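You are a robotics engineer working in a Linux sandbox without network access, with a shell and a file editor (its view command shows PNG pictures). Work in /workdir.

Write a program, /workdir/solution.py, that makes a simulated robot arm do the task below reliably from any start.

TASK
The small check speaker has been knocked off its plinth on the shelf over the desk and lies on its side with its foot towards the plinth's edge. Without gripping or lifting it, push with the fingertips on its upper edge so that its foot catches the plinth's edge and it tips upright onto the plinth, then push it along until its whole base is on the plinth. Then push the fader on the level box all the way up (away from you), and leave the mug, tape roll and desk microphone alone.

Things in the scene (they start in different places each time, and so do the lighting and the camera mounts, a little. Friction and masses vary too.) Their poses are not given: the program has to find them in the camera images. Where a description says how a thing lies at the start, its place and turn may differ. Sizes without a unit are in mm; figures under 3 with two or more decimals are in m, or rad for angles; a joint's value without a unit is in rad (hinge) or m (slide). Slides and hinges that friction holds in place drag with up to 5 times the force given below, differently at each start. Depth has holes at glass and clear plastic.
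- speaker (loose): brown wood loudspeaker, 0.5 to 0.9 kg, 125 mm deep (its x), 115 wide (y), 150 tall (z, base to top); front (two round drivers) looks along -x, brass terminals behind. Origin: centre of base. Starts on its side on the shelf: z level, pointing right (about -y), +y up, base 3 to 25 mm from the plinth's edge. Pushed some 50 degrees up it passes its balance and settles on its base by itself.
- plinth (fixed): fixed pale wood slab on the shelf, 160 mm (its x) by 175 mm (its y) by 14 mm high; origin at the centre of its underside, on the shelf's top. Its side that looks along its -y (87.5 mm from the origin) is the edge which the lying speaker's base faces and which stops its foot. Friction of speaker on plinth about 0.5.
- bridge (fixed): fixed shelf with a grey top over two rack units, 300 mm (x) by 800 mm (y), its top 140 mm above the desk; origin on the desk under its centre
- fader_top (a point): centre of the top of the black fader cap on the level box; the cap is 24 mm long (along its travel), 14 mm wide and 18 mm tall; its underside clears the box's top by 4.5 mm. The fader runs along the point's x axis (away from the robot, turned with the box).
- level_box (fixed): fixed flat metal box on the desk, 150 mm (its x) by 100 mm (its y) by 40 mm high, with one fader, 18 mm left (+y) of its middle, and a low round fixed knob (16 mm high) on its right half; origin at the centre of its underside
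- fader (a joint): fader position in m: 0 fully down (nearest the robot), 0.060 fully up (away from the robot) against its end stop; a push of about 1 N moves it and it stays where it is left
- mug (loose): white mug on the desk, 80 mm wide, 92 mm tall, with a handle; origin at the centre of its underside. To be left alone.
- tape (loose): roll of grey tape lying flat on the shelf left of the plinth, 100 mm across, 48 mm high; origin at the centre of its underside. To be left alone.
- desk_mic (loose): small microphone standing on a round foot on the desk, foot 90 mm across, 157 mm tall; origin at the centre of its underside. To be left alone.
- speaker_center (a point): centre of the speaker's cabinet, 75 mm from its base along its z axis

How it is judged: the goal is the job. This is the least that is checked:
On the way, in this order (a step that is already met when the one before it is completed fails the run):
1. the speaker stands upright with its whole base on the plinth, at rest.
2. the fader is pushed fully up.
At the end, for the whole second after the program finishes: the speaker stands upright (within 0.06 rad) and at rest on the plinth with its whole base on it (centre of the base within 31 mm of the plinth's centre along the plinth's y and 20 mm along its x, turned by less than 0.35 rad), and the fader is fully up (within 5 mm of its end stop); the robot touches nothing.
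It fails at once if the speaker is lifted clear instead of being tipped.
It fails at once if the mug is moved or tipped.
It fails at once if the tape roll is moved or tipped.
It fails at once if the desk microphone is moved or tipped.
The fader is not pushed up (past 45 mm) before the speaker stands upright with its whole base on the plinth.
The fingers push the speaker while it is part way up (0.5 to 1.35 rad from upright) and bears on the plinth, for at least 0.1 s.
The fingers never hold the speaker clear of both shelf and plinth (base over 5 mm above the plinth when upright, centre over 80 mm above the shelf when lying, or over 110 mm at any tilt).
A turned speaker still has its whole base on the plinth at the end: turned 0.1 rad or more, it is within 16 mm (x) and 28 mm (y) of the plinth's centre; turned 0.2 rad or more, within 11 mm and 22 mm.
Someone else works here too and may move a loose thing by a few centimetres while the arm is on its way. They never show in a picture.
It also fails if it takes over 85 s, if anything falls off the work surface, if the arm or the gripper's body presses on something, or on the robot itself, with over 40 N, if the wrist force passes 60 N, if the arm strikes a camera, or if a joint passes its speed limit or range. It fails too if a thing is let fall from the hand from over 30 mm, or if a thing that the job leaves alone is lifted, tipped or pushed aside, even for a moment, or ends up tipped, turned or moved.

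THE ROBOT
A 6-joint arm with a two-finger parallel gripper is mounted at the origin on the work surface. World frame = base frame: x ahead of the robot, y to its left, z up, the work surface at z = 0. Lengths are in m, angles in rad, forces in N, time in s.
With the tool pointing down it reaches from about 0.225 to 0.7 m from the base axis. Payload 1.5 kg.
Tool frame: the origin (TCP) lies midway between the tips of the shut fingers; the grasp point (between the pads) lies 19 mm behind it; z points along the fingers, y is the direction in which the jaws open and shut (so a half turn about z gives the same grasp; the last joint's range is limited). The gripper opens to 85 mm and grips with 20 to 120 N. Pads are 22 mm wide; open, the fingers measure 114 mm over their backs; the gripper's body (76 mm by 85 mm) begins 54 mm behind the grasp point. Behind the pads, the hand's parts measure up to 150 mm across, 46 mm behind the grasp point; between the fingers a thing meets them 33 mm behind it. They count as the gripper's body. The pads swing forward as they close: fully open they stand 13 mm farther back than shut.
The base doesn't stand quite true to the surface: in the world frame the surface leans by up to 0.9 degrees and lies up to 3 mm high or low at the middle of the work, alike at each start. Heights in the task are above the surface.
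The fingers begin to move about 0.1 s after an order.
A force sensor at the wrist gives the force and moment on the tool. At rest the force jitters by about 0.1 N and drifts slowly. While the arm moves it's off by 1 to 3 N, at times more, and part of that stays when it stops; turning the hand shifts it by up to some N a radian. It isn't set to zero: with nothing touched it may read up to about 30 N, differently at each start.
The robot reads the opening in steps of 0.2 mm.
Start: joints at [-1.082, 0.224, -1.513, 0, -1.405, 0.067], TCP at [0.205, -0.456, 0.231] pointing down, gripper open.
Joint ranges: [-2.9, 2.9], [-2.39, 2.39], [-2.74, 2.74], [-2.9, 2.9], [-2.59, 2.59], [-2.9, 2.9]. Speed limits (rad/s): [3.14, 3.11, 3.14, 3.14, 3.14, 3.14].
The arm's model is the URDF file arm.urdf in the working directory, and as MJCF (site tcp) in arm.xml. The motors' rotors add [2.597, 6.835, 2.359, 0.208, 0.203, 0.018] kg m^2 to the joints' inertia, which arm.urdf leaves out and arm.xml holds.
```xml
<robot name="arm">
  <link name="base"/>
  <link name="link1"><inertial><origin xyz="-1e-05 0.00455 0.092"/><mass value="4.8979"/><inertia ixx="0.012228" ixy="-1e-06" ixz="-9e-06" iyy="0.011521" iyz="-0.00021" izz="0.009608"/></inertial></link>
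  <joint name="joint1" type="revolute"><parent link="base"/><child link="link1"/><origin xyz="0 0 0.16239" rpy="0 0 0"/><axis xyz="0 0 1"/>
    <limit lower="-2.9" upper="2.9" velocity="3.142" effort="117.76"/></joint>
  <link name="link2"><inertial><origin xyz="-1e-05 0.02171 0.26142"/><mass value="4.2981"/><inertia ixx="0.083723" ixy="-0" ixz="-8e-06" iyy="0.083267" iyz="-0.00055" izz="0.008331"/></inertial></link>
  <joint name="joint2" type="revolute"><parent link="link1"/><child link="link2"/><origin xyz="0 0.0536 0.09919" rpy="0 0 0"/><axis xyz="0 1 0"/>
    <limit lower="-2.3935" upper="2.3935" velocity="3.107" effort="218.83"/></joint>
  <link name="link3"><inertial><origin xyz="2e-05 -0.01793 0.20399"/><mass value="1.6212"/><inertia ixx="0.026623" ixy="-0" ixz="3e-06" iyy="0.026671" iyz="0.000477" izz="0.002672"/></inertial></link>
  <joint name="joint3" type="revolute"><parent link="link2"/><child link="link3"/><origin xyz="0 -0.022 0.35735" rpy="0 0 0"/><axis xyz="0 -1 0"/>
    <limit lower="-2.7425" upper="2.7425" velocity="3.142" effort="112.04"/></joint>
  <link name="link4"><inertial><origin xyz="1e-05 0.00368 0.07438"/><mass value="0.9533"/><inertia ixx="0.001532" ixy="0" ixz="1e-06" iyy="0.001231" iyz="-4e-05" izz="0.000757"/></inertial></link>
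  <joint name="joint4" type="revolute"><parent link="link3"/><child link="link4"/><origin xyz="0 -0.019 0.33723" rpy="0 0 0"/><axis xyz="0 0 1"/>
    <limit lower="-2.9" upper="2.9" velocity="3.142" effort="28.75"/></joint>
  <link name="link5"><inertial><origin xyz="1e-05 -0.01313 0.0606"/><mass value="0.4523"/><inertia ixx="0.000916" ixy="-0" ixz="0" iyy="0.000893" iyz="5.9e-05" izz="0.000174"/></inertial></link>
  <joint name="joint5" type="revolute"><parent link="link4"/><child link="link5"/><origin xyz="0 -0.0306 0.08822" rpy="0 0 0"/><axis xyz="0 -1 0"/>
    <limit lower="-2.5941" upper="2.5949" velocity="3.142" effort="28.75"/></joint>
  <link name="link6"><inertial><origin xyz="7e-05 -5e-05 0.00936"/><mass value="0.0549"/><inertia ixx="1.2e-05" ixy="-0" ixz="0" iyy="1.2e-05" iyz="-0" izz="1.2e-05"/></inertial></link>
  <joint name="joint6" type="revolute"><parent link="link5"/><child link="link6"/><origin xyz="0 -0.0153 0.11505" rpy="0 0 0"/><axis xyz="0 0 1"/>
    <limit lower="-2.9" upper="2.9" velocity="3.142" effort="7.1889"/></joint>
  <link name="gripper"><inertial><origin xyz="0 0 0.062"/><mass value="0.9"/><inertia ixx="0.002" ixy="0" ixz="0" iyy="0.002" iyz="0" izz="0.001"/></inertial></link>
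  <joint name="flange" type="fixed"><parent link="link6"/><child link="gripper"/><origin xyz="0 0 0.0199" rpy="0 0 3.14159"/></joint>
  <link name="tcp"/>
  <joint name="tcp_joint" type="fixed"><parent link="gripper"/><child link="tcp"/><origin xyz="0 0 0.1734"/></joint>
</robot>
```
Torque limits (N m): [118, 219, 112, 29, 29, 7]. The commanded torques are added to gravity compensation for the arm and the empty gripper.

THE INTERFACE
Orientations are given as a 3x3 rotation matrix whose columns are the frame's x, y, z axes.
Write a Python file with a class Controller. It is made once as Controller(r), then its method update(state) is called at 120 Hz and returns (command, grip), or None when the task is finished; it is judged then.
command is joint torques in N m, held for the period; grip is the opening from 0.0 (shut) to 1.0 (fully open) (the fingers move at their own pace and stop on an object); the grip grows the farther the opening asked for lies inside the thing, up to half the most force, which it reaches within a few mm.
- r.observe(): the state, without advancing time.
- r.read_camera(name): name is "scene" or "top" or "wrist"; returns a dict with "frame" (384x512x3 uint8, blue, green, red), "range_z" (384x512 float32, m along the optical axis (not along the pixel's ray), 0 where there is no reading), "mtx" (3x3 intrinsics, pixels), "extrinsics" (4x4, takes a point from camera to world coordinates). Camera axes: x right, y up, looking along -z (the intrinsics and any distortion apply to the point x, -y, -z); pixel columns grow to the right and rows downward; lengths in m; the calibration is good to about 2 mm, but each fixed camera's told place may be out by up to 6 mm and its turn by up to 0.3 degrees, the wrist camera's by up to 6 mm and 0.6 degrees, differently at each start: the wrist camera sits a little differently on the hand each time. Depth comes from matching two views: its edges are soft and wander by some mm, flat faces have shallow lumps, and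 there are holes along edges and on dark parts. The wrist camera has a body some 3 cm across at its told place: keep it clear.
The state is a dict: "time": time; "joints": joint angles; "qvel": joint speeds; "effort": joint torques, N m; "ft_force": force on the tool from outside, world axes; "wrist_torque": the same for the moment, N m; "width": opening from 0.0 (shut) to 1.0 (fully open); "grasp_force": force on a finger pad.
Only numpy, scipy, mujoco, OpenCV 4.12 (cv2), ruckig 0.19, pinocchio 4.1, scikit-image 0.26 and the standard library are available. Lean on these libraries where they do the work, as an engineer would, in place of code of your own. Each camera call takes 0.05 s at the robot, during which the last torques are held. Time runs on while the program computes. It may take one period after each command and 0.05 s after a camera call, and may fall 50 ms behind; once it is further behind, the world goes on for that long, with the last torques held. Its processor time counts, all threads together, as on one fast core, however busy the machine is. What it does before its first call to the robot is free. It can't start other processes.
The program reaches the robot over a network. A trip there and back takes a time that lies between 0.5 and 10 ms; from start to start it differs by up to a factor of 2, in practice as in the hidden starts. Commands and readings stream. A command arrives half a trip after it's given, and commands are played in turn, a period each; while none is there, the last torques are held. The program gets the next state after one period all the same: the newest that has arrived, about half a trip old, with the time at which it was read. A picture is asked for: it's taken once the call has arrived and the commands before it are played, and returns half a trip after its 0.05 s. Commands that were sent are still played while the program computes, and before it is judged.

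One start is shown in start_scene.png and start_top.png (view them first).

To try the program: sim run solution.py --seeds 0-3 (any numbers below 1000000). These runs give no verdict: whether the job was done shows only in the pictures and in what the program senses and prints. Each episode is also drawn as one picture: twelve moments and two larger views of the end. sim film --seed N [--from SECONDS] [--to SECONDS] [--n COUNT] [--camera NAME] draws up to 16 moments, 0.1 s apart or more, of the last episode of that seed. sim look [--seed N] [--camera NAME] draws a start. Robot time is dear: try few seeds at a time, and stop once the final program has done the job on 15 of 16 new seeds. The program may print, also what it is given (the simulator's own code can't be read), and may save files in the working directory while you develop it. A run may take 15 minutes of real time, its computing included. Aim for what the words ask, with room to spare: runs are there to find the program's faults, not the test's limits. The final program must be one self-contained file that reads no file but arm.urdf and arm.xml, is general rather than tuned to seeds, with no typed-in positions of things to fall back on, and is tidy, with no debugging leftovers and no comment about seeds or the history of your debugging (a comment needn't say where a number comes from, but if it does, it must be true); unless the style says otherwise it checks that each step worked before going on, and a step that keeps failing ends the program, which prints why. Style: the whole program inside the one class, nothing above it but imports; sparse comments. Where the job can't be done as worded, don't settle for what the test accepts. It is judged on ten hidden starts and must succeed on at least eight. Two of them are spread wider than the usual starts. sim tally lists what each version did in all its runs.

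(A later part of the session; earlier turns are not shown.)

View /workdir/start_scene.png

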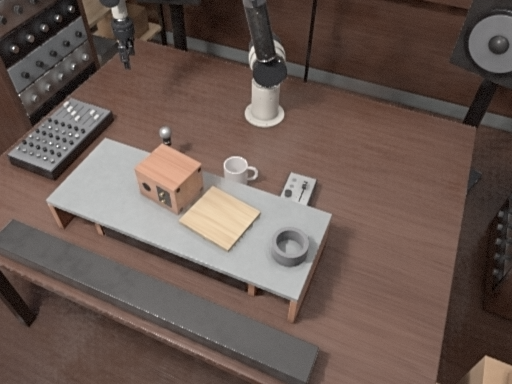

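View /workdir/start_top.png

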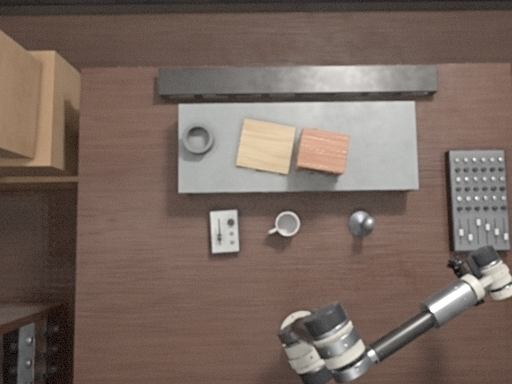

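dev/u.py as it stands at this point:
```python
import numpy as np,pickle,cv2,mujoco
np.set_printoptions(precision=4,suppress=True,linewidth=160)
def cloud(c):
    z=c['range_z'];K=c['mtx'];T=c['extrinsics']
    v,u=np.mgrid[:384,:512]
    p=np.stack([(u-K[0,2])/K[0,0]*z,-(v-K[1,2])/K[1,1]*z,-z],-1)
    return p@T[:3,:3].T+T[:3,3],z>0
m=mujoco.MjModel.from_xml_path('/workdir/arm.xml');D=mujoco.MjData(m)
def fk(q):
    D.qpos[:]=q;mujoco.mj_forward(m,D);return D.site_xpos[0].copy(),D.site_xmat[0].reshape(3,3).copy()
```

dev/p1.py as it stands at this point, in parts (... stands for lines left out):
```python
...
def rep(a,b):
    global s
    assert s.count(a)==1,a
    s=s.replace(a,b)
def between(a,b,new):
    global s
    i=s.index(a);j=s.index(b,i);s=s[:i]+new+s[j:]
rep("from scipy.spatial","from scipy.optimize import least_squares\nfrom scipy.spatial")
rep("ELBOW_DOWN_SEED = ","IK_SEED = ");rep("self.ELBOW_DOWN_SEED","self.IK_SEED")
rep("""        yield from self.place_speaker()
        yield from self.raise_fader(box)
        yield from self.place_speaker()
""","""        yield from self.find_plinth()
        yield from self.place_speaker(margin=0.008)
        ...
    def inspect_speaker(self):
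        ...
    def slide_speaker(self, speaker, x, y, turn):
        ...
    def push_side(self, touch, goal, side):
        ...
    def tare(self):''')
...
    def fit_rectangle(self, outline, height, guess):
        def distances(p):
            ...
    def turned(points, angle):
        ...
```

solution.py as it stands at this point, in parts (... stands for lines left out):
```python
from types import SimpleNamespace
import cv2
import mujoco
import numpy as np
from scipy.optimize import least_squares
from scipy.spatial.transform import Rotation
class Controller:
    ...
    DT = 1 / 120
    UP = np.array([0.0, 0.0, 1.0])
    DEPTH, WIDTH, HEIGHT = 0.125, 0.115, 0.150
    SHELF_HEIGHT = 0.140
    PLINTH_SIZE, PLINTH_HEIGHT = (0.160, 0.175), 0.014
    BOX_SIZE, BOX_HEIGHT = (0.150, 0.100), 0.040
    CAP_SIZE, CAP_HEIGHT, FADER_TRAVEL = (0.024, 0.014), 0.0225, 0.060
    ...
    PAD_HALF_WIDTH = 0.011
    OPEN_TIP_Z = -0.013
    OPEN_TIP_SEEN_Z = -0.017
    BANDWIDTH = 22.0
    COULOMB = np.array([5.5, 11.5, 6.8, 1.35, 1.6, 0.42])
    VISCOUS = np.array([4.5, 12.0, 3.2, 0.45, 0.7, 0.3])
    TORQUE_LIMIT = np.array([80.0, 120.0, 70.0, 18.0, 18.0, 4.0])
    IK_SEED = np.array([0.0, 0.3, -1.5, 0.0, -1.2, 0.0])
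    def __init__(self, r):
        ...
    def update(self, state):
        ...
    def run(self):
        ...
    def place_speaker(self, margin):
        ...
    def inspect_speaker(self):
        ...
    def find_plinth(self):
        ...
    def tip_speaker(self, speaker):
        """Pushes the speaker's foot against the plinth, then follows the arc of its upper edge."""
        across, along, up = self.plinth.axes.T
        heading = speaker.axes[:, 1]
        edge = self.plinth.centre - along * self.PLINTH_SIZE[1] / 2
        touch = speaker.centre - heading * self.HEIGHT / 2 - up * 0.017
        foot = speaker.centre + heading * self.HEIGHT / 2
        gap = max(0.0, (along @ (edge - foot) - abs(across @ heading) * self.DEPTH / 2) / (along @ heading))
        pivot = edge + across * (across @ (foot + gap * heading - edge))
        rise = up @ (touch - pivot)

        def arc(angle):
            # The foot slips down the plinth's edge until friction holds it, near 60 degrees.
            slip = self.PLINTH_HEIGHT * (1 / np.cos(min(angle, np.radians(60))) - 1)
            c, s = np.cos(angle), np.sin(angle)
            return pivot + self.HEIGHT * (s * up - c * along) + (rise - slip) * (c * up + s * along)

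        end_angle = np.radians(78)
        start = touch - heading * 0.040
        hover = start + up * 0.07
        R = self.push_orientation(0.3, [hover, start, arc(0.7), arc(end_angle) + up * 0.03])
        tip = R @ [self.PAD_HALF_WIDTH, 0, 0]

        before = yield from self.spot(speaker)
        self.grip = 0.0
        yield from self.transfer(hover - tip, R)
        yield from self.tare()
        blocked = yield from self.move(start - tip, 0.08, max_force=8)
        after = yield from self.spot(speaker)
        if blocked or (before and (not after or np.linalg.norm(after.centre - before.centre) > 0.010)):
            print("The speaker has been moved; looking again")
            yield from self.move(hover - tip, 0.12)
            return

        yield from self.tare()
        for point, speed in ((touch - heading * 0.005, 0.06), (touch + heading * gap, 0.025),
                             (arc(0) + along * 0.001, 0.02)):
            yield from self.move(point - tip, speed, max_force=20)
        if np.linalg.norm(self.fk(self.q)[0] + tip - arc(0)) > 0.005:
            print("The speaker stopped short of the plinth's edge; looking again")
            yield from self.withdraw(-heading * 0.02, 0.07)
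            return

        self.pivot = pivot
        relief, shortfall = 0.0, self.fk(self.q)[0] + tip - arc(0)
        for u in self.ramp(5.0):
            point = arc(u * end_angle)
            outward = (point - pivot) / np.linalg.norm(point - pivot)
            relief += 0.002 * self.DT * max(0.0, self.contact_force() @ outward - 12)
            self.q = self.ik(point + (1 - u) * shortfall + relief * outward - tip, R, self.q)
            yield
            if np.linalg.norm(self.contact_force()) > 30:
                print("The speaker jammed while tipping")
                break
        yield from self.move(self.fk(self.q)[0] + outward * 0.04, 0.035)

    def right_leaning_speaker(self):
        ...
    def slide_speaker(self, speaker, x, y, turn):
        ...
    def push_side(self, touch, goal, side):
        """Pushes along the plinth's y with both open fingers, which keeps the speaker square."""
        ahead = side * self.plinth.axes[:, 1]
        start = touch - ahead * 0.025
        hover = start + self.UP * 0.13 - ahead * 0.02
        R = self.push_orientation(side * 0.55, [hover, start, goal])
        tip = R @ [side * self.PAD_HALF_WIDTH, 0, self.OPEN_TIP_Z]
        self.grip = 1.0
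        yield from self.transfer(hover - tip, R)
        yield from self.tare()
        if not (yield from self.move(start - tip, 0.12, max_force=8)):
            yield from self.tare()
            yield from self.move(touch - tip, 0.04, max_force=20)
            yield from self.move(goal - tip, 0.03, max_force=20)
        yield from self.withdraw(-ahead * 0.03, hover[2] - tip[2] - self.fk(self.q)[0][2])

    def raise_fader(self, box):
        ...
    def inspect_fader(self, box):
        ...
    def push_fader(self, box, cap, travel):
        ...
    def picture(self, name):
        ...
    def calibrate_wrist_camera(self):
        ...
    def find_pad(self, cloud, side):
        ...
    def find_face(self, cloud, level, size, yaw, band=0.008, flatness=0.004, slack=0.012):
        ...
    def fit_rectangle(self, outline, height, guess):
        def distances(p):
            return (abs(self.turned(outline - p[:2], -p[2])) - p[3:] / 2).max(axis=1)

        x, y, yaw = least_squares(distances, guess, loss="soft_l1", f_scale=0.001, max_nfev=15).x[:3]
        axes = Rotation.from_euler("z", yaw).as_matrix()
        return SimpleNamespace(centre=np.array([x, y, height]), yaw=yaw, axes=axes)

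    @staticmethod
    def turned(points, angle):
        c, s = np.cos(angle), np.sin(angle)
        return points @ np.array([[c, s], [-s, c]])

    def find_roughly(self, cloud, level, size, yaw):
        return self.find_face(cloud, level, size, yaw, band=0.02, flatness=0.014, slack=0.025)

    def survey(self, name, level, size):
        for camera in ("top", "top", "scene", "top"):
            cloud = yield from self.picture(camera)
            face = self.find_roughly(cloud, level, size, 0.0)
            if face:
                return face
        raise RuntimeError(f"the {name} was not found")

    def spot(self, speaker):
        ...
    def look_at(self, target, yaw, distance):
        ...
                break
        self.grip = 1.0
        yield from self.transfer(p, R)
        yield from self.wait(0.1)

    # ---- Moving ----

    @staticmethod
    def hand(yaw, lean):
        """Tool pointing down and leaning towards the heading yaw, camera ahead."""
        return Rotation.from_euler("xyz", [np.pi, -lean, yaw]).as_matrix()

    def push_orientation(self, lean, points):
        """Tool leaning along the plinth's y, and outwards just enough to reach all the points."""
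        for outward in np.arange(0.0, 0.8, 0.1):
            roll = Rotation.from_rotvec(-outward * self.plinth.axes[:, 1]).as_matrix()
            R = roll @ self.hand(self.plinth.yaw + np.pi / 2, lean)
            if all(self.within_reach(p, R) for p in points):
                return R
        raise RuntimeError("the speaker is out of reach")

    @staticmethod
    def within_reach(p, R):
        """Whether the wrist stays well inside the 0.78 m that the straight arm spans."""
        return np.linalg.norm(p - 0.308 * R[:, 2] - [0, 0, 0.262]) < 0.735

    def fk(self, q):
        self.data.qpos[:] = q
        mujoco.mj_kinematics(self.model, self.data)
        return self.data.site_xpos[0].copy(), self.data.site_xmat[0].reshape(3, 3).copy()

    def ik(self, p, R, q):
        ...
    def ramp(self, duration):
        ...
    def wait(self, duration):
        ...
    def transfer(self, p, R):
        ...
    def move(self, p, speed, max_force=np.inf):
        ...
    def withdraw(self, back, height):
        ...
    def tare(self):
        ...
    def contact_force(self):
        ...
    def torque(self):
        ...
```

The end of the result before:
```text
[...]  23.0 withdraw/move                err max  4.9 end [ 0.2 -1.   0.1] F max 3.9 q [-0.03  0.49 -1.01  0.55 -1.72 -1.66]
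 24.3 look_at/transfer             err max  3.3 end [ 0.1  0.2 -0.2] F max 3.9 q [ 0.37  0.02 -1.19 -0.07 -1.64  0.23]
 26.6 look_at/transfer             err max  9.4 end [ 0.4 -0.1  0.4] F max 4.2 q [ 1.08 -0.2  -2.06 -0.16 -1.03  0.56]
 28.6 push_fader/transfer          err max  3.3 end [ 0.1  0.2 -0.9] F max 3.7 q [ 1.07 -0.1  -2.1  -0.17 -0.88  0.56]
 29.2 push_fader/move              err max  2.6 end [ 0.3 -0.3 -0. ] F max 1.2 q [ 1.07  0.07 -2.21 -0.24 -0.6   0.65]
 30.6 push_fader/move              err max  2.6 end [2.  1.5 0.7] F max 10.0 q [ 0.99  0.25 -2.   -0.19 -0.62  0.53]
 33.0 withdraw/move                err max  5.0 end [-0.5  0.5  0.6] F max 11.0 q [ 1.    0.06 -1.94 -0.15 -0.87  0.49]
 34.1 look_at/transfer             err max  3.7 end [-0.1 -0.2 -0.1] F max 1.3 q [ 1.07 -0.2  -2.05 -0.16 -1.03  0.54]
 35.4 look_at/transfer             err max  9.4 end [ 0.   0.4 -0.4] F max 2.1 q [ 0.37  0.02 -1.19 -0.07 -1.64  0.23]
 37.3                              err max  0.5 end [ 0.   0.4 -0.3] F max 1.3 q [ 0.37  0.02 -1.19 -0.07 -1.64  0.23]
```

```bash
cd /workdir; cat > dev/p2.py <<'E'
exec(open('dev/p1.py').read().split('rep("from scipy')[0])
between("    def push_orientation","    @staticmethod\n    def within_reach",'''    def push_orientation(self, lean, points):
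        """Tool leaning along the plinth's y, and outwards just enough to reach all the points.

        Also gives the leading edge of the pads in the tool frame.
        """
        side = np.sign(lean)
        camera_behind = self.hand(self.plinth.yaw - side * np.pi / 2, -abs(lean))
        for outward in np.arange(0.0, 1.0, 0.1):
            R = Rotation.from_rotvec(-outward * self.plinth.axes[:, 1]).as_matrix() @ camera_behind
            if all(self.within_reach(p, R) for p in points):
                return R
        raise RuntimeError("the speaker is out of reach")

''')
rep('''        """Tool leaning along the plinth's y, and outwards just enough to reach all the points.

        Also gives the leading edge of the pads in the tool frame.
        """
        side = np.sign(lean)
        camera_behind = self.hand(self.plinth.yaw - side * np.pi / 2, -abs(lean))
''','''        """Tool leaning into a push along the plinth's y, and outwards just enough to reach."""
        camera_behind = self.hand(self.plinth.yaw - side * np.pi / 2, -lean)
''')
rep("def push_orientation(self, lean, points)","def push_orientation(self, side, lean, points)")
rep("self.push_orientation(0.3, [hover, start, arc(0.7), arc(end_angle) + up * 0.03])\n        tip = R @ [self.PAD","self.push_orientation(1.0, 0.3, [hover, start, arc(0.7), arc(end_angle) + up * 0.04])\n        tip = R @ [-self.PAD")
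rep("self.push_orientation(side * 0.55,","self.push_orientation(side, 0.55,")
rep("[side * self.PAD_HALF_WIDTH, 0, self.OPEN_TIP_Z]","[-self.PAD_HALF_WIDTH, 0, self.OPEN_TIP_Z]")
rep("""            face = self.find_roughly(cloud, level, size, 0.0)
            if face:
                return face
""","""            for yaw in (0.0, 0.7, -0.7):
                face = self.find_roughly(cloud, level, size, yaw)
                if face:
                    return face
""")
open('solution.py','w').write(s)
E
python3 dev/p2.py
cat > dev/sweep.py <<'E'
import sys;sys.path.insert(0,'/workdir')
from u import *
from solution import Controller,SimpleNamespace as NS,Rotation
q0=np.array([-1.082,0.224,-1.513,0,-1.405,0.067])
class R:
    def observe(s): return dict(joints=q0,ft_force=np.zeros(3))
class C(Controller):
    DT=1/30
    def spot(s,sp):
        yield
    def picture(s,n):
        yield
        return np.zeros((4,4,3))
def F(c,y): return NS(centre=np.array(c,float),yaw=y,axes=Rotation.from_euler('z',y).as_matrix())
rng=np.random.default_rng(1);bad=0;W=[]
for i in range(250):
    c=C(R());c.camera_pose=(np.array([.0774,.0133,-.1423]),np.array([[0,.9538,.3005],[1,0,0],[0,.3005,-.9538]]))
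    pl=c.plinth=F([rng.uniform(.48,.72),rng.uniform(-.1,.32),.155],rng.uniform(-.35,.35))
    sp=F(pl.centre+pl.axes@[rng.uniform(-.04,.04),-.165-rng.uniform(0,.05),.1],pl.yaw+rng.uniform(-.1,.1))
    up=F(pl.centre+pl.axes@[0,-.057,.15],pl.yaw);up2=F(pl.centre+pl.axes@[0,.02,.15],pl.yaw)
    bx=F([rng.uniform(.27,.45),rng.uniform(.12,.55),.043],rng.uniform(-.8,.8));cap=F(bx.centre+bx.axes@[-.03,.018,.022],bx.yaw)
    look=lambda d=.43:c.look_at(pl.centre+pl.axes@[0,-.08,.06],pl.yaw,d)
    steps=[('look',look),('look2',lambda:look(.49)),('tip',lambda:c.tip_speaker(sp)),('look',look),('lean',c.right_leaning_speaker),('look',look),('slide',lambda:c.slide_speaker(up,.02,-.057,0)),('look',look),('back',lambda:c.slide_speaker(up2,.02,.02,0)),('look',look),('box',lambda:c.look_at(bx.centre,bx.yaw,.33)),('fader',lambda:c.push_fader(bx,cap,.06)),('box',lambda:c.look_at(bx.centre,bx.yaw,.33)),('look',look)]
    Q=[];clear=1;cn=''
    for n,f in steps:
        try:
            for _ in f():
                Q.append(c.q.copy());p,Rr=fk(c.q)
                if n in('look','box','look2') and len(Q)>1:
                    tall=[sp] if len(Q)<200 else [up,F(pl.centre+[0,0,.15],pl.yaw)]
                    for o in tall:
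                        for pt in([0,.057,-.013],[0,-.057,-.013],[0,0,0]):
                            l=o.axes.T@(p+Rr@pt-o.centre);d=np.linalg.norm(np.maximum([abs(l[0])-.063,abs(l[1])-(.075 if o is sp else .058),l[2]],0))
                            if d<clear: clear,cn=d,n+str(len(Q))
        except RuntimeError as e:
            print(i,n,e,pl.centre,round(pl.yaw,2),bx.centre,round(bx.yaw,2));bad+=1;break
    Q=np.array(Q);W.append(np.r_[abs(np.diff(Q,axis=0)).max(0)*30,Q.min(0),Q.max(0),clear])
    if W[-1][:6].max()>2.4 or clear<.025: print(i,'fast/near',W[-1][:6],clear,cn,pl.centre,pl.yaw,bx.centre,bx.yaw)
W=np.array(W);print(bad,W[:,:6].max(0),W[:,6:12].min(0),W[:,12:18].max(0),W[:,18].min())
E
python3 dev/sweep.py
```

```text
The speaker is not level; pushing it the rest of the way
0 back the speaker is out of reach [0.6028 0.2992 0.155 ] -0.25 [0.419 0.296 0.043] 0.08
0 fast/near [1.4464 0.3878 0.5832 1.1162 0.5581 1.6031] 0.01817923564120988 look952 [0.6028 0.2992 0.155 ] -0.24908827109625636 [0.419 0.296 0.043] 0.07934990027689515
The speaker is not level; pushing it the rest of the way
1 fast/near [1.4508 1.0798 1.0854 0.9772 0.7924 1.6248] 0.018180603759133048 look979 [0.4866 0.2165 0.155 ] 0.026700319253494753 [0.3516 0.1776 0.043 ] -0.15501922168459326
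The speaker is not level; pushing it the rest of the way
2 fast/near [1.2975 1.0338 0.7713 0.8809 0.57   1.6704] 0.018266389396321137 look954 [0.5288 0.0102 0.155 ] 0.17525527084103676 [0.4431 0.4317 0.043 ] 0.0659629688758947
The speaker is not level; pushing it the rest of the way
3 lean the speaker is out of reach [ 0.5465 -0.0325  0.155 ] 0.33 [0.4098 0.3836 0.043 ] 0.67
3 fast/near [1.0464 0.8889 0.5683 0.7885 0.5115 1.5092] 0.020393581723938625 look375 [ 0.5465 -0.0325  0.155 ] 0.32894778925129275 [0.4098 0.3836 0.043 ] 0.6676763276654443
The speaker is not level; pushing it the rest of the way
4 fast/near [1.392  1.1226 1.0443 0.8878 0.8073 1.6371] 0.018181423903448513 look965 [0.4895 0.122  0.155 ] -0.028464881980217405 [0.3767 0.2318 0.043 ] 0.543810433650254
The speaker is not level; pushing it the rest of the way
5 fast/near [1.2934 0.7961 1.2338 0.9562 0.7708 1.6687] 0.01851715154469985 look966 [0.6023 0.1146 0.155 ] 0.17712114539152446 [0.4117 0.2024 0.043 ] 0.483782657815248
The speaker is not level; pushing it the rest of the way
6 lean the speaker is out of reach [ 0.5259 -0.0657  0.155 ] 0.25 [0.3193 0.123  0.043 ] 0.23
6 fast/near [0.999  1.038  0.5726 0.897  0.6485 1.4649] 0.015601843125016055 look420 [ 0.5259 -0.0657  0.155 ] 0.2486588820009491 [0.3193 0.123  0.043 ] 0.23315343291991653
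The speaker is not level; pushing it the rest of the way
7 back the speaker is out of reach [0.6528 0.2509 0.155 ] -0.15 [0.4435 0.1847 0.043 ] -0.03
7 fast/near [1.4571 0.4258 0.6392 1.0126 0.543  1.6867] 0.018178157136797157 look967 [0.6528 0.2509 0.155 ] -0.15268552084482048 [0.4435 0.1847 0.043 ] -0.02846017888106156
The speaker is not level; pushing it the rest of the way
8 fast/near [1.2632 0.7323 0.8302 1.1903 0.6547 1.5901] 0.010457578866449291 look948 [0.6947 0.0775 0.155 ] 0.06265144345883367 [0.4188 0.5008 0.043 ] 0.2565686088328374
The speaker is not level; pushing it the rest of the way
9 fast/near [1.4518 1.0593 1.0499 1.0699 0.7083 1.5992] 0.014887839077198031 look1177 [0.5389 0.2228 0.155 ] -0.20182768017474262 [0.2996 0.2813 0.043 ] -0.2932189335088572
The speaker is not level; pushing it the rest of the way
10 fast/near [1.4152 0.7077 0.7452 0.9491 0.6221 1.6429] 0.015996843275828454 look931 [ 0.6459 -0.025   0.155 ] -0.07262068644810948 [0.2891 0.3923 0.043 ] -0.19132116818154832
The speaker is not level; pushing it the rest of the way
11 fast/near [1.4017 0.87   0.8612 1.3162 0.6093 1.7161] 0.007630812286163355 look1181 [0.6541 0.1746 0.155 ] -0.04814127585581568 [0.3315 0.3538 0.043 ] -0.4859249838163946
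The speaker is not level; pushing it the rest of the way
12 fast/near [1.2405 0.9358 1.2266 1.2768 0.7431 1.6665] 0.009661936751656547 look1149 [0.7191 0.0022 0.155 ] -0.17019277294102808 [0.3956 0.1753 0.043 ] -0.19801839771504925
The speaker is not level; pushing it the rest of the way
13 fast/near [1.4346 0.9728 0.9715 0.9145 0.6658 1.6603] 0.018179815512310956 look974 [0.581  0.1793 0.155 ] -0.030849725869375788 [0.3357 0.3128 0.043 ] -0.21168068849598942
The speaker is not level; pushing it the rest of the way
14 fast/near [1.2216 1.0415 0.7168 0.722  0.7153 1.7007] 0.018181744678252173 look935 [ 0.5063 -0.0146  0.155 ] -0.15133545773910823 [0.4449 0.4531 0.043 ] 0.46581431707648835
The speaker is not level; pushing it the rest of the way
15 fast/near [1.3122 0.8847 1.1839 1.3909 0.8485 1.9362] 0.005022528221971892 look939 [0.6622 0.1507 0.155 ] 0.29238458001963885 [0.3579 0.2115 0.043 ] -0.5876859239251404
The speaker is not level; pushing it the rest of the way
16 back the speaker is out of reach [0.6015 0.2297 0.155 ] -0.14 [0.4437 0.2927 0.043 ] -0.33
16 fast/near [1.4657 0.5215 0.6037 1.0269 0.5453 1.6457] 0.01817880424518814 look963 [0.6015 0.2297 0.155 ] -0.14349549003613637 [0.4437 0.2927 0.043 ] -0.3276251909396868
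The speaker is not level; pushing it the rest of the way
17 lean the speaker is out of reach [ 0.6833 -0.0477  0.155 ] 0.16 [0.4214 0.2877 0.043 ] 0.76
17 fast/near [1.0824 0.875  0.7014 1.1571 0.7732 1.3818] 0.011155460650495164 look385 [ 0.6833 -0.0477  0.155 ] 0.16351332275159236 [0.4214 0.2877 0.043 ] 0.7595085006116629
The speaker is not level; pushing it the rest of the way
18 fast/near [1.4013 0.8864 0.675  1.0604 0.6269 1.6831] 0.01581511879961664 look1187 [0.6301 0.1913 0.155 ] 0.01506758549269227 [0.3062 0.5449 0.043 ] 0.41328937920610964
The speaker is not level; pushing it the rest of the way
19 fast/near [1.4246 1.0008 0.594  0.9581 0.5667 1.6536] 0.018180080167040036 look962 [0.5663 0.1694 0.155 ] -0.08331292249483874 [0.3588 0.5378 0.043 ] -0.3432556339430745
The speaker is not level; pushing it the rest of the way
20 fast/near [1.3287 0.932  1.2286 1.1673 0.7549 1.6687] 0.012572982552625555 look1148 [0.6596 0.086  0.155 ] -0.20350327016755015 [0.4498 0.2327 0.043 ] 0.5584712349748353
The speaker is not level; pushing it the rest of the way
21 fast/near [1.4402 0.8341 1.2214 1.2504 0.7102 1.7037] 0.011182995414472584 look1197 [0.6254 0.2385 0.155 ] 0.09122242881043474 [0.3504 0.2799 0.043 ] -0.03668159098024082
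The speaker is not level; pushing it the rest of the way
22 fast/near [1.3103 1.0665 0.83   0.7939 0.5814 1.7241] 0.018182032791539127 look971 [ 0.5106 -0.0065  0.155 ] 0.043436113069796556 [0.425  0.4349 0.043 ] 0.162917516413704
The speaker is not level; pushing it the rest of the way
23 fast/near [1.4617 1.0623 0.9925 1.0857 0.8926 1.6287] 0.014162270314742648 look1226 [0.549  0.2288 0.155 ] -0.17411269528024273 [0.4093 0.3476 0.043 ] 0.17852756859491437
The speaker is not level; pushing it the rest of the way
24 fast/near [1.4082 1.0641 0.7691 0.8427 0.6293 2.0857] 0.018182111338886753 look938 [ 0.4881 -0.0215  0.155 ] 0.12228257680434423 [0.2978 0.3394 0.043 ] -0.5695953999691877
The speaker is not level; pushing it the rest of the way
25 fast/near [1.2693 0.8825 1.223  1.0597 0.7392 1.6839] 0.015808295801538745 look1164 [0.6522 0.0161 0.155 ] -0.2561062174147517 [0.3667 0.3139 0.043 ] 0.7316709876056597
The speaker is not level; pushing it the rest of the way
26 fast/near [1.4131 0.8187 0.9594 1.3796 0.6816 1.8598] 0.0024315270388615765 look1196 [0.709  0.2345 0.155 ] 0.1201113437864923 [0.2913 0.2749 0.043 ] -0.6502610351318405
The speaker is not level; pushing it the rest of the way
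27 fast/near [1.2347 0.8521 0.6109 0.9093 0.5643 1.866 ] 0.01818016093601976 look925 [0.6239 0.0094 0.155 ] -0.16496218960737213 [0.3871 0.3808 0.043 ] -0.7455270683555594
The speaker is not level; pushing it the rest of the way
28 fast/near [1.4438 1.0393 1.1212 1.2313 0.716  1.6325] 0.009662788547612804 look1168 [0.5831 0.1878 0.155 ] -0.24055734506748952 [0.309  0.2983 0.043 ] -0.05881594194019224
The speaker is not level; pushing it the rest of the way
29 back the speaker is out of reach [0.6923 0.033  0.155 ] -0.33 [0.4434 0.4439 0.043 ] -0.26
29 fast/near [1.3081 0.4778 0.7054 1.0611 0.5486 1.6388] 0.018178542817651303 look927 [0.6923 0.033  0.155 ] -0.33497528660596604 [0.4434 0.4439 0.043 ] -0.25943327555319196
The speaker is not level; pushing it the rest of the way
30 fast/near [1.314  1.1132 0.789  0.8342 0.5797 1.7142] 0.018182046673014818 look949 [0.5117 0.0624 0.155 ] -0.11256357505387851 [0.4368 0.3876 0.043 ] -0.6132642291503965
The speaker is not level; pushing it the rest of the way
31 fast/near [1.4274 1.099  0.6576 1.0548 1.0224 1.581 ] 0.018181348008822262 look974 [0.5072 0.0957 0.155 ] -0.2855377240176187 [0.4153 0.4583 0.043 ] 0.6644932297844937
The speaker is not level; pushing it the rest of the way
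32 back the speaker is out of reach [0.6409 0.191  0.155 ] -0.24 [0.3862 0.5272 0.043 ] -0.24
32 fast/near [1.4427 0.4154 0.5566 1.0311 0.5428 1.6531] 0.018178774654283247 look937 [0.6409 0.191  0.155 ] -0.23538084188278247 [0.3862 0.5272 0.043 ] -0.24098502580464698
The speaker is not level; pushing it the rest of the way
33 fast/near [1.2967 0.8599 1.1636 1.0621 0.7039 1.6412] 0.018515996328286544 look942 [ 0.6613 -0.0725  0.155 ] -0.23365638408492018 [0.3598 0.3025 0.043 ] 0.12112825654255777
The speaker is not level; pushing it the rest of the way
34 lean the speaker is out of reach [0.712  0.0924 0.155 ] 0.24 [0.3817 0.2275 0.043 ] -0.16
The speaker is not level; pushing it the rest of the way
35 box the arm cannot reach [0.207 0.651 0.167] [0.7073 0.1725 0.155 ] 0.06 [0.2948 0.543  0.043 ] -0.8
35 fast/near [1.3733 0.8651 0.5566 1.3346 0.4938 1.6412] 0.00489149421183029 look1145 [0.7073 0.1725 0.155 ] 0.059476373888606215 [0.2948 0.543  0.043 ] -0.7956045638357374
The speaker is not level; pushing it the rest of the way
36 fast/near [1.4347 0.9725 0.9167 1.0963 0.711  1.652 ] 0.010456549521312537 look920 [ 0.5678 -0.0755  0.155 ] 0.09800739082237364 [0.3189 0.3678 0.043 ] 0.48871778820936607
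The speaker is not level; pushing it the rest of the way
37 fast/near [1.1474 1.0006 1.1364 1.1118 0.7533 1.6492] 0.01851729442278438 look925 [0.5441 0.0189 0.155 ] 0.22713750076635586 [0.4196 0.1965 0.043 ] 0.2031167977160857
The speaker is not level; pushing it the rest of the way
38 fast/near [1.414  1.0511 0.8158 0.7485 0.5698 1.8197] 0.018181333171804478 look951 [0.5272 0.0023 0.155 ] -0.0041959712699505824 [0.3084 0.4548 0.043 ] -0.3554425407542267
The speaker is not level; pushing it the rest of the way
39 fast/near [1.3475 0.7125 0.8037 1.3811 0.5811 1.784 ] 0.003154029941842788 look1173 [0.699  0.1164 0.155 ] -0.13742116293879064 [0.3822 0.3343 0.043 ] -0.7408644831988852
40 tip the speaker is out of reach [ 0.6799 -0.0783  0.155 ] 0.23 [0.2989 0.31   0.043 ] -0.1
The speaker is not level; pushing it the rest of the way
41 fast/near [1.2269 0.8098 1.3373 1.1562 0.8602 1.624 ] 0.015996150884876135 look933 [0.6318 0.0601 0.155 ] 0.12297466157838283 [0.347  0.1727 0.043 ] 0.745324993220007
The speaker is not level; pushing it the rest of the way
42 back the speaker is out of reach [0.6459 0.2499 0.155 ] -0.1 [0.3055 0.3252 0.043 ] -0.18
42 fast/near [1.4431 0.521  0.6413 1.0267 0.5522 1.6495] 0.01817776660947884 look981 [0.6459 0.2499 0.155 ] -0.09977747759759747 [0.3055 0.3252 0.043 ] -0.18264160948420893
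The speaker is not level; pushing it the rest of the way
43 fast/near [1.2575 0.9461 0.7786 0.9385 0.6033 1.703 ] 0.01817956246436714 look957 [0.6273 0.0051 0.155 ] -0.27966939717451955 [0.4477 0.2946 0.043 ] -0.3202951320994991
The speaker is not level; pushing it the rest of the way
44 fast/near [1.3245 0.8138 1.3286 1.3231 0.7661 1.6547] 0.007465353741162817 look1207 [0.6753 0.096  0.155 ] -0.158748252110555 [0.3863 0.2399 0.043 ] 0.33819046995037594
The speaker is not level; pushing it the rest of the way
45 fast/near [1.2533 1.0554 0.8172 0.7116 0.586  2.0408] 0.018181910680092114 look950 [0.532  0.0353 0.155 ] 0.029215451791935798 [0.3006 0.3839 0.043 ] -0.7383337768258408
The speaker is not level; pushing it the rest of the way
46 fast/near [1.3848 1.0958 0.7169 1.2628 0.6449 1.9307] 0.018517632602540635 look969 [ 0.502  -0.0118  0.155 ] 0.3441803372101253 [0.3927 0.3092 0.043 ] -0.13372808231144107
The speaker is not level; pushing it the rest of the way
47 fast/near [1.3154 0.7137 1.2605 1.0713 0.7792 1.6577] 0.01599681801493073 look939 [0.65   0.0295 0.155 ] 0.009427476289717296 [0.2984 0.2388 0.043 ] -0.12735055164553555
The speaker is not level; pushing it the rest of the way
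48 fast/near [1.4588 0.8931 0.8585 1.089  0.6762 1.7945] 0.015708831800125396 look1205 [0.5935 0.236  0.155 ] 0.10006507970731954 [0.2887 0.2893 0.043 ] -0.5804960711083549
The speaker is not level; pushing it the rest of the way
49 fast/near [1.4256 1.0217 0.5874 1.1684 0.5464 1.6391] 0.01200418172072367 look1189 [0.6134 0.1409 0.155 ] -0.2578845151752169 [0.4351 0.488  0.043 ] -0.4464493379762129
The speaker is not level; pushing it the rest of the way
50 back the speaker is out of reach [0.52   0.2845 0.155 ] -0.24 [0.3697 0.5182 0.043 ] -0.8
50 fast/near [1.4582 0.2939 0.7061 1.1119 0.5885 1.5565] 0.018180293349042698 look966 [0.52   0.2845 0.155 ] -0.23992367804036058 [0.3697 0.5182 0.043 ] -0.7967090510966083
The speaker is not level; pushing it the rest of the way
51 fast/near [1.4494 1.0912 0.6553 1.0073 0.8441 1.6217] 0.018180895007616826 look991 [0.5189 0.2025 0.155 ] -0.07387342940285296 [0.3986 0.5346 0.043 ] 0.4204256899943002
The speaker is not level; pushing it the rest of the way
52 fast/near [1.3825 0.8316 0.9455 1.0934 0.8652 1.6277] 0.015996585006257533 look951 [0.6503 0.2037 0.155 ] 0.213658274781662 [0.4299 0.5095 0.043 ] 0.6462342297399937
The speaker is not level; pushing it the rest of the way
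53 fast/near [1.2731 1.0589 1.0755 0.7954 0.8846 1.7068] 0.018182399691101747 look946 [0.5034 0.0581 0.155 ] -0.030525541556706615 [0.2736 0.2442 0.043 ] 0.44915869557348453
The speaker is not level; pushing it the rest of the way
54 fast/near [1.3719 1.0758 0.7895 0.66   0.7192 1.6946] 0.01818248669099215 look946 [ 0.4848 -0.0307  0.155 ] -0.1323221054074049 [0.3073 0.3615 0.043 ] 0.4445080082203192
The speaker is not level; pushing it the rest of the way
55 back the speaker is out of reach [0.7031 0.2669 0.155 ] -0.26 [0.2746 0.1922 0.043 ] 0.4
55 fast/near [1.4422 0.4317 0.6604 1.138  0.5652 1.6094] 0.018174673008739706 look970 [0.7031 0.2669 0.155 ] -0.25513529738152363 [0.2746 0.1922 0.043 ] 0.39913732197129237
The speaker is not level; pushing it the rest of the way
56 fast/near [1.2764 1.0994 0.9837 0.8467 0.7956 1.6652] 0.01818204336605417 look944 [0.5002 0.0313 0.155 ] -0.17135129320637688 [0.3367 0.2605 0.043 ] 0.34723418771103587
The speaker is not level; pushing it the rest of the way
57 fast/near [1.4305 1.0037 1.1058 0.9253 0.7669 1.6638] 0.018180136776153766 look970 [0.5568 0.1913 0.155 ] 0.0270161174036313 [0.3573 0.3227 0.043 ] 0.5947238360296401
The speaker is not level; pushing it the rest of the way
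58 fast/near [1.3014 1.0471 0.7833 0.7304 0.5826 1.6857] 0.018181680362347075 look960 [0.5131 0.0782 0.155 ] 0.024438440236903225 [0.3445 0.4153 0.043 ] -0.2730840548664528
The speaker is not level; pushing it the rest of the way
59 back the speaker is out of reach [0.6257 0.206  0.155 ] -0.26 [0.4486 0.1383 0.043 ] 0.52
59 fast/near [1.4429 0.4023 0.5539 1.0525 0.5456 1.6529] 0.018178449834995447 look990 [0.6257 0.206  0.155 ] -0.25854735494428194 [0.4486 0.1383 0.043 ] 0.5224140302589586
The speaker is not level; pushing it the rest of the way
60 back the speaker is out of reach [0.7045 0.2788 0.155 ] 0.15 [0.4119 0.3358 0.043 ] -0.44
60 fast/near [1.4556 0.8834 0.5972 1.2302 0.5019 1.6265] 0.010460452462462294 look953 [0.7045 0.2788 0.155 ] 0.15045891243642995 [0.4119 0.3358 0.043 ] -0.4385000001740347
< truncated lines 136-419 >
...228] 0.009402497195454884 look1178 [0.5994 0.122  0.155 ] -0.34344734628082113 [0.2989 0.2916 0.043 ] -0.07595408857708019
The speaker is not level; pushing it the rest of the way
192 fast/near [1.3438 0.86   0.9709 1.2257 0.6627 1.5679] 0.010457059047435093 look954 [ 0.6246 -0.0851  0.155 ] -0.05079398012400016 [0.3934 0.3093 0.043 ] -0.00994558825008185
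193 tip the speaker is out of reach [0.7158 0.0743 0.155 ] 0.35 [0.4179 0.4736 0.043 ] -0.18
The speaker is not level; pushing it the rest of the way
194 back the speaker is out of reach [0.559  0.2946 0.155 ] -0.12 [0.338  0.2387 0.043 ] -0.42
194 fast/near [1.4493 0.4171 0.5917 1.0963 0.552  1.6238] 0.018178977683932618 look948 [0.559  0.2946 0.155 ] -0.11947747512497345 [0.338  0.2387 0.043 ] -0.41907472332555396
The speaker is not level; pushing it the rest of the way
195 back the speaker is out of reach [0.7116 0.1809 0.155 ] -0.02 [0.2931 0.2107 0.043 ] 0.63
195 fast/near [1.4052 0.6018 0.5409 1.1734 0.5195 1.6032] 0.015998502175625394 look964 [0.7116 0.1809 0.155 ] -0.024487123516430342 [0.2931 0.2107 0.043 ] 0.6261314667165474
The speaker is not level; pushing it the rest of the way
196 fast/near [1.4308 1.0051 1.1918 1.1778 0.7383 1.6557] 0.011676588596117162 look1166 [0.6138 0.148  0.155 ] -0.23590558027440983 [0.3706 0.2801 0.043 ] 0.28403855144576995
The speaker is not level; pushing it the rest of the way
197 fast/near [1.2658 0.8795 0.6565 0.9411 0.557  2.069 ] 0.015996464306784152 look954 [0.5835 0.116  0.155 ] 0.31632125876507267 [0.3024 0.49   0.043 ] -0.6034532795185108
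The speaker is not level; pushing it the rest of the way
198 fast/near [1.4563 0.8757 0.7752 1.1452 0.5871 1.602 ] 0.010457741373940056 look936 [ 0.6741 -0.0191  0.155 ] -0.05157429622640586 [0.2773 0.4704 0.043 ] 0.042257890497555683
The speaker is not level; pushing it the rest of the way
199 fast/near [1.3196 0.9313 0.936  1.3767 0.9135 2.0285] 0.005022512597344236 look939 [ 0.7004 -0.029   0.155 ] -0.038978574378050856 [0.3547 0.5135 0.043 ] -0.7876435565500023
The speaker is not level; pushing it the rest of the way
200 lean the speaker is out of reach [0.7177 0.0978 0.155 ] 0.23 [0.3466 0.4511 0.043 ] 0.79
200 fast/near [1.2436 0.7744 0.6683 1.2815 0.9869 1.3861] 0.011156814090327705 look423 [0.7177 0.0978 0.155 ] 0.22522592031693578 [0.3466 0.4511 0.043 ] 0.794197573674525
The speaker is not level; pushing it the rest of the way
201 lean the speaker is out of reach [ 0.6032 -0.0688  0.155 ] 0.17 [0.3603 0.1915 0.043 ] 0.67
201 fast/near [1.0506 0.7736 0.734  0.8276 0.6296 1.5171] 0.020393969412590418 look377 [ 0.6032 -0.0688  0.155 ] 0.17327679842864385 [0.3603 0.1915 0.043 ] 0.6664261945642185
The speaker is not level; pushing it the rest of the way
202 fast/near [1.363  0.9449 0.6432 1.3389 0.5457 1.8426] 0.0008118679923319883 look912 [0.7178 0.216  0.155 ] 0.24079459135363035 [0.4129 0.4188 0.043 ] -0.5167176957448671
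The speaker is not level; pushing it the rest of the way
203 fast/near [1.4587 1.1239 0.9026 1.0786 1.0428 1.5635] 0.014635648490196738 box1454 [0.4864 0.1329 0.155 ] -0.24505551254140306 [0.4379 0.2582 0.043 ] 0.09753644945903928
The speaker is not level; pushing it the rest of the way
204 back the speaker is out of reach [0.7135 0.1818 0.155 ] -0.08 [0.277  0.4072 0.043 ] 0.25
204 fast/near [1.4094 0.6164 0.5765 1.1935 0.5593 1.6268] 0.018514809730071136 look929 [0.7135 0.1818 0.155 ] -0.0799649332492755 [0.277  0.4072 0.043 ] 0.2527809257255087
The speaker is not level; pushing it the rest of the way
205 fast/near [1.3828 0.8861 1.291  1.1378 0.7503 1.6709] 0.014873249615066978 look1170 [0.641  0.1828 0.155 ] 0.05794422645651548 [0.315  0.2956 0.043 ] 0.17971252274171012
The speaker is not level; pushing it the rest of the way
206 fast/near [1.3389 1.011  1.0997 0.8886 0.7504 1.6525] 0.01818030664415432 look974 [0.5659 0.083  0.155 ] -0.14449162104351032 [0.4141 0.2047 0.043 ] 0.7598834804200378
The speaker is not level; pushing it the rest of the way
207 fast/near [1.3955 0.9721 1.0996 0.8421 0.8004 1.6925] 0.01818024350831343 look966 [0.5655 0.1778 0.155 ] 0.07154741283263794 [0.3574 0.351  0.043 ] 0.723196177718419
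The speaker is not level; pushing it the rest of the way
208 fast/near [1.2721 1.0274 1.054  0.93   0.7773 1.6674] 0.018517683456692413 look941 [ 0.5237 -0.0796  0.155 ] 0.08889429415649613 [0.3943 0.1741 0.043 ] 0.019019080617197814
The speaker is not level; pushing it the rest of the way
209 back the speaker is out of reach [0.6652 0.2747 0.155 ] -0.12 [0.4194 0.4351 0.043 ] 0.75
209 fast/near [1.4615 0.5152 0.6391 1.1013 0.5535 1.6134] 0.01817646422473551 look991 [0.6652 0.2747 0.155 ] -0.12050361724687267 [0.4194 0.4351 0.043 ] 0.7456536461092254
The speaker is not level; pushing it the rest of the way
210 fast/near [1.3047 0.9058 1.059  0.9485 0.7089 1.6776] 0.01818008686602235 look927 [0.5973 0.0912 0.155 ] 0.031734497575209186 [0.3402 0.3373 0.043 ] 0.31928226345067223
The speaker is not level; pushing it the rest of the way
211 lean the speaker is out of reach [ 0.5745 -0.0319  0.155 ] 0.23 [0.3379 0.4218 0.043 ] -0.71
211 fast/near [1.0857 0.904  0.5809 0.822  0.6242 1.5268] 0.0203941464126961 look383 [ 0.5745 -0.0319  0.155 ] 0.23153193407682948 [0.3379 0.4218 0.043 ] -0.7125231477918397
The speaker is not level; pushing it the rest of the way
212 back the speaker is out of reach [0.7007 0.2589 0.155 ] -0.25 [0.4225 0.4438 0.043 ] 0.12
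212 fast/near [1.4544 0.4337 0.7086 1.1355 0.5738 1.6102] 0.018175269037403685 look946 [0.7007 0.2589 0.155 ] -0.25290431389674695 [0.4225 0.4438 0.043 ] 0.12348357060262283
The speaker is not level; pushing it the rest of the way
213 back the speaker is out of reach [0.6289 0.2653 0.155 ] -0.11 [0.3008 0.2686 0.043 ] 0.23
213 fast/near [1.4628 0.4144 0.6108 1.0125 0.5466 1.6628] 0.018178160638564977 look940 [0.6289 0.2653 0.155 ] -0.11102839177147086 [0.3008 0.2686 0.043 ] 0.2291230968337501
The speaker is not level; pushing it the rest of the way
214 fast/near [1.3833 0.9555 0.8766 0.9371 0.7379 1.6808] 0.018181129696302867 look953 [0.5464 0.1742 0.155 ] 0.20798836568204715 [0.283  0.4495 0.043 ] 0.7287289296115336
The speaker is not level; pushing it the rest of the way
215 fast/near [1.4294 1.0092 0.7745 0.9037 0.7039 1.7621] 0.01818056391298034 look967 [0.5379 0.1925 0.155 ] 0.07193651553355401 [0.2943 0.2648 0.043 ] -0.5021946408508585
The speaker is not level; pushing it the rest of the way
216 lean the speaker is out of reach [ 0.6246 -0.0631  0.155 ] 0.12 [0.4177 0.1383 0.043 ] 0.08
216 fast/near [1.0794 0.9978 0.7674 0.9188 0.8574 1.4462] 0.015603623873566785 look374 [ 0.6246 -0.0631  0.155 ] 0.12269780704953692 [0.4177 0.1383 0.043 ] 0.0761791889518093
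The speaker is not level; pushing it the rest of the way
217 fast/near [1.4433 1.1458 0.7369 1.0726 0.9093 1.5935] 0.018180878548884227 look950 [0.4866 0.1003 0.155 ] -0.29325054036232806 [0.4447 0.4677 0.043 ] 0.276233051684436
The speaker is not level; pushing it the rest of the way
218 fast/near [1.2385 0.8363 1.1873 1.2594 0.666  1.6547] 0.01097258375659776 look1184 [ 0.669  -0.0102  0.155 ] -0.2775290789416296 [0.3992 0.2993 0.043 ] 0.01390450787274522
The speaker is not level; pushing it the rest of the way
219 fast/near [1.4036 0.9289 1.2511 1.3274 0.7838 1.6914] 0.0054715371802565175 look1213 [0.6576 0.1468 0.155 ] -0.1950836505220754 [0.2839 0.1715 0.043 ] -0.7071764259563716
The speaker is not level; pushing it the rest of the way
220 fast/near [1.4429 0.9336 0.9841 1.3208 0.907  1.6746] 0.005631653932436258 look1214 [0.6013 0.2772 0.155 ] 0.010450010672992616 [0.3689 0.5008 0.043 ] 0.5945216895277194
The speaker is not level; pushing it the rest of the way
221 fast/near [1.2396 1.062  0.9456 0.7669 0.783  1.6856] 0.018181782698084344 look963 [0.5117 0.0281 0.155 ] -0.06455780993556931 [0.3378 0.2434 0.043 ] 0.13195596393434372
The speaker is not level; pushing it the rest of the way
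222 fast/near [1.2911 0.8039 0.6514 1.1297 0.5638 1.6796] 0.014934294510816624 look1155 [0.6729 0.0475 0.155 ] -0.1510791932274105 [0.3478 0.4536 0.043 ] -0.15298279855523922
The speaker is not level; pushing it the rest of the way
223 fast/near [1.3616 1.0522 0.6794 1.2597 0.5949 1.8168] 0.015995781479125733 look928 [ 0.5151 -0.0295  0.155 ] 0.3170194361152574 [0.4405 0.3551 0.043 ] -0.07513075398482005
The speaker is not level; pushing it the rest of the way
224 fast/near [1.3875 0.9782 0.9067 1.3139 0.702  1.6367] 0.015996603511158006 look969 [0.5728 0.0575 0.155 ] 0.2548934215645896 [0.2937 0.3456 0.043 ] 0.13918946110428954
The speaker is not level; pushing it the rest of the way
225 fast/near [1.2847 0.9271 0.8334 1.0703 0.6446 1.6478] 0.015996398189694144 look930 [0.5833 0.1174 0.155 ] 0.2809376064512388 [0.3236 0.3911 0.043 ] 0.1397928405717348
The speaker is not level; pushing it the rest of the way
226 back the speaker is out of reach [0.6499 0.3091 0.155 ] -0.0 [0.4123 0.5189 0.043 ] -0.54
226 fast/near [1.4511 0.464  0.6989 0.9846 0.5523 1.6961] 0.018177332569641103 look964 [0.6499 0.3091 0.155 ] -0.0009509053358983666 [0.4123 0.5189 0.043 ] -0.5420356736422258
The speaker is not level; pushing it the rest of the way
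227 fast/near [1.4118 0.8237 0.9761 1.3622 0.8676 2.0887] 0.0008055128600280431 look948 [ 0.6926 -0.0275  0.155 ] 0.06316771627682399 [0.309  0.5269 0.043 ] -0.6626795767170318
The speaker is not level; pushing it the rest of the way
228 fast/near [1.3613 1.0086 1.1469 0.9312 0.7927 1.658 ] 0.01818060023105977 look974 [0.5645 0.0958 0.155 ] -0.16508727037605397 [0.3702 0.2113 0.043 ] 0.1909202420507261
The speaker is not level; pushing it the rest of the way
229 fast/near [1.2276 1.0124 0.7203 0.8039 0.568  1.9052] 0.018181861439598046 look962 [0.5401 0.0325 0.155 ] 0.01875328391988934 [0.4207 0.4213 0.043 ] -0.5932377035101205
The speaker is not level; pushing it the rest of the way
230 fast/near [1.2643 0.8256 1.0414 0.944  0.7328 1.6659] 0.018265373669994645 look954 [ 0.6048 -0.0722  0.155 ] -0.22949186942730743 [0.3658 0.1984 0.043 ] -0.32405420395143847
The speaker is not level; pushing it the rest of the way
231 fast/near [1.3448 0.8961 0.6389 1.055  0.5723 1.6795] 0.015918207787380415 look1172 [0.6448 0.106  0.155 ] -0.12415184235915872 [0.3449 0.5038 0.043 ] -0.41162172758462745
The speaker is not level; pushing it the rest of the way
232 lean the speaker is out of reach [0.6217 0.0073 0.155 ] 0.27 [0.4014 0.3584 0.043 ] -0.22
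232 fast/near [1.1306 0.9834 0.8188 0.9643 0.7987 1.4137] 0.021404856775888423 look404 [0.6217 0.0073 0.155 ] 0.2677058447821834 [0.4014 0.3584 0.043 ] -0.21723968099391866
The speaker is not level; pushing it the rest of the way
233 fast/near [1.3673 0.8065 0.6664 0.9166 0.6272 1.6949] 0.018264645218225458 look920 [ 0.6072 -0.0983  0.155 ] -0.25850958142075764 [0.3458 0.489  0.043 ] 0.6704661257544673
The speaker is not level; pushing it the rest of the way
234 fast/near [1.2971 1.1171 0.8733 0.6995 0.699  1.8973] 0.0181825833525282 look944 [0.485  0.0932 0.155 ] 0.12844378925517347 [0.3149 0.2551 0.043 ] -0.5005394121107276
The speaker is not level; pushing it the rest of the way
235 fast/near [1.4597 1.0694 1.1053 1.0707 0.7824 1.6025] 0.018180071005413023 look950 [0.5329 0.178  0.155 ] -0.19478976985844676 [0.3057 0.3331 0.043 ] 0.6991503786567106
The speaker is not level; pushing it the rest of the way
236 fast/near [1.3483 0.9241 1.2376 1.3878 0.8522 1.468 ] 0.000811597191471003 look935 [0.6772 0.2156 0.155 ] 0.30974361766769487 [0.3335 0.3515 0.043 ] 0.6730479518850576
The speaker is not level; pushing it the rest of the way
237 fast/near [1.3572 0.8431 0.5909 1.0588 0.5845 1.6793] 0.018517088937966386 look922 [0.6018 0.0769 0.155 ] 0.11069961821983354 [0.2945 0.5133 0.043 ] 0.38541167085174743
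The speaker is not level; pushing it the rest of the way
238 fast/near [1.2966 0.9436 0.8538 0.9111 0.7195 1.788 ] 0.01818048238399389 look950 [ 0.5854 -0.0703  0.155 ] -0.27088040950427034 [0.3353 0.1979 0.043 ] -0.6334888188654173
The speaker is not level; pushing it the rest of the way
239 fast/near [1.2838 1.0253 0.6882 0.9955 0.5824 2.0873] 0.01851739980347633 look922 [ 0.509  -0.0494  0.155 ] 0.23200380921366692 [0.443  0.4357 0.043 ] -0.6832601797403322
The speaker is not level; pushing it the rest of the way
240 fast/near [1.2501 1.0772 0.6302 0.8086 0.7047 1.7775] 0.018181494308758258 look921 [ 0.5125 -0.0389  0.155 ] -0.28152716994429366 [0.3439 0.204  0.043 ] -0.6511580420505049
The speaker is not level; pushing it the rest of the way
241 fast/near [1.4384 0.8713 0.7022 1.234  0.6903 1.6859] 0.011556146169313023 look1206 [0.6166 0.2268 0.155 ] 0.057930262551926404 [0.3753 0.5103 0.043 ] 0.2804842560866889
The speaker is not level; pushing it the rest of the way
242 fast/near [1.4516 1.0775 1.2051 1.0667 0.9483 1.5917] 0.01818103831967649 look969 [0.508  0.1917 0.155 ] -0.1467242242434386 [0.2954 0.1317 0.043 ] 0.759706705365695
The speaker is not level; pushing it the rest of the way
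243 fast/near [1.41   1.0814 0.8176 0.8334 0.6313 1.6994] 0.018181813172641392 look956 [ 0.4873 -0.0782  0.155 ] -0.02903698090005996 [0.3989 0.4729 0.043 ] 0.5108953441442667
The speaker is not level; pushing it the rest of the way
244 back the speaker is out of reach [0.7063 0.3069 0.155 ] -0.12 [0.3764 0.292  0.043 ] -0.75
244 fast/near [1.4467 0.4641 0.6488 1.1377 0.5589 1.6038] 0.01826030533000672 look964 [0.7063 0.3069 0.155 ] -0.12064538210761352 [0.3764 0.292  0.043 ] -0.7459911113240477
The speaker is not level; pushing it the rest of the way
245 lean the speaker is out of reach [ 0.6549 -0.0947  0.155 ] 0.1 [0.3327 0.3596 0.043 ] 0.09
245 fast/near [1.051  0.9873 0.9951 1.0885 0.9373 1.2457] 0.014202654788566643 look409 [ 0.6549 -0.0947  0.155 ] 0.10397626018844836 [0.3327 0.3596 0.043 ] 0.0901298557306619
The speaker is not level; pushing it the rest of the way
246 fast/near [1.4549 1.0269 1.0995 0.9043 0.7777 1.6752] 0.018180976313035946 look941 [0.5191 0.2099 0.155 ] 0.14214647513205397 [0.3409 0.1704 0.043 ] -0.3571788866676931
The speaker is not level; pushing it the rest of the way
247 fast/near [1.3422 1.096  0.6011 0.8479 0.5861 1.6467] 0.01818195697446373 look949 [0.4841 0.0689 0.155 ] -0.09752576478208264 [0.3483 0.4011 0.043 ] -0.28126330750902684
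The speaker is not level; pushing it the rest of the way
248 fast/near [1.4507 0.9055 0.7359 1.283  0.6377 1.8234] 0.00846618009156901 look1201 [0.616  0.2369 0.155 ] 0.017571818676192785 [0.2851 0.3215 0.043 ] -0.7448620226453745
The speaker is not level; pushing it the rest of the way
249 fast/near [1.375  0.8747 0.5805 1.2318 0.5232 1.6118] 0.010459551445771716 look955 [ 0.7094 -0.0806  0.155 ] -0.20437040794163097 [0.4007 0.487  0.043 ] -0.3833021018566067
69 [1.4664 1.2978 1.4621 1.3909 1.1875 2.0895] [-1.082  -0.8703 -2.6921 -1.1668 -2.0526 -1.3791] [ 1.4151  1.2737 -0.275   1.0891 -0.5744  2.2234] 0.0008047072521844695
```

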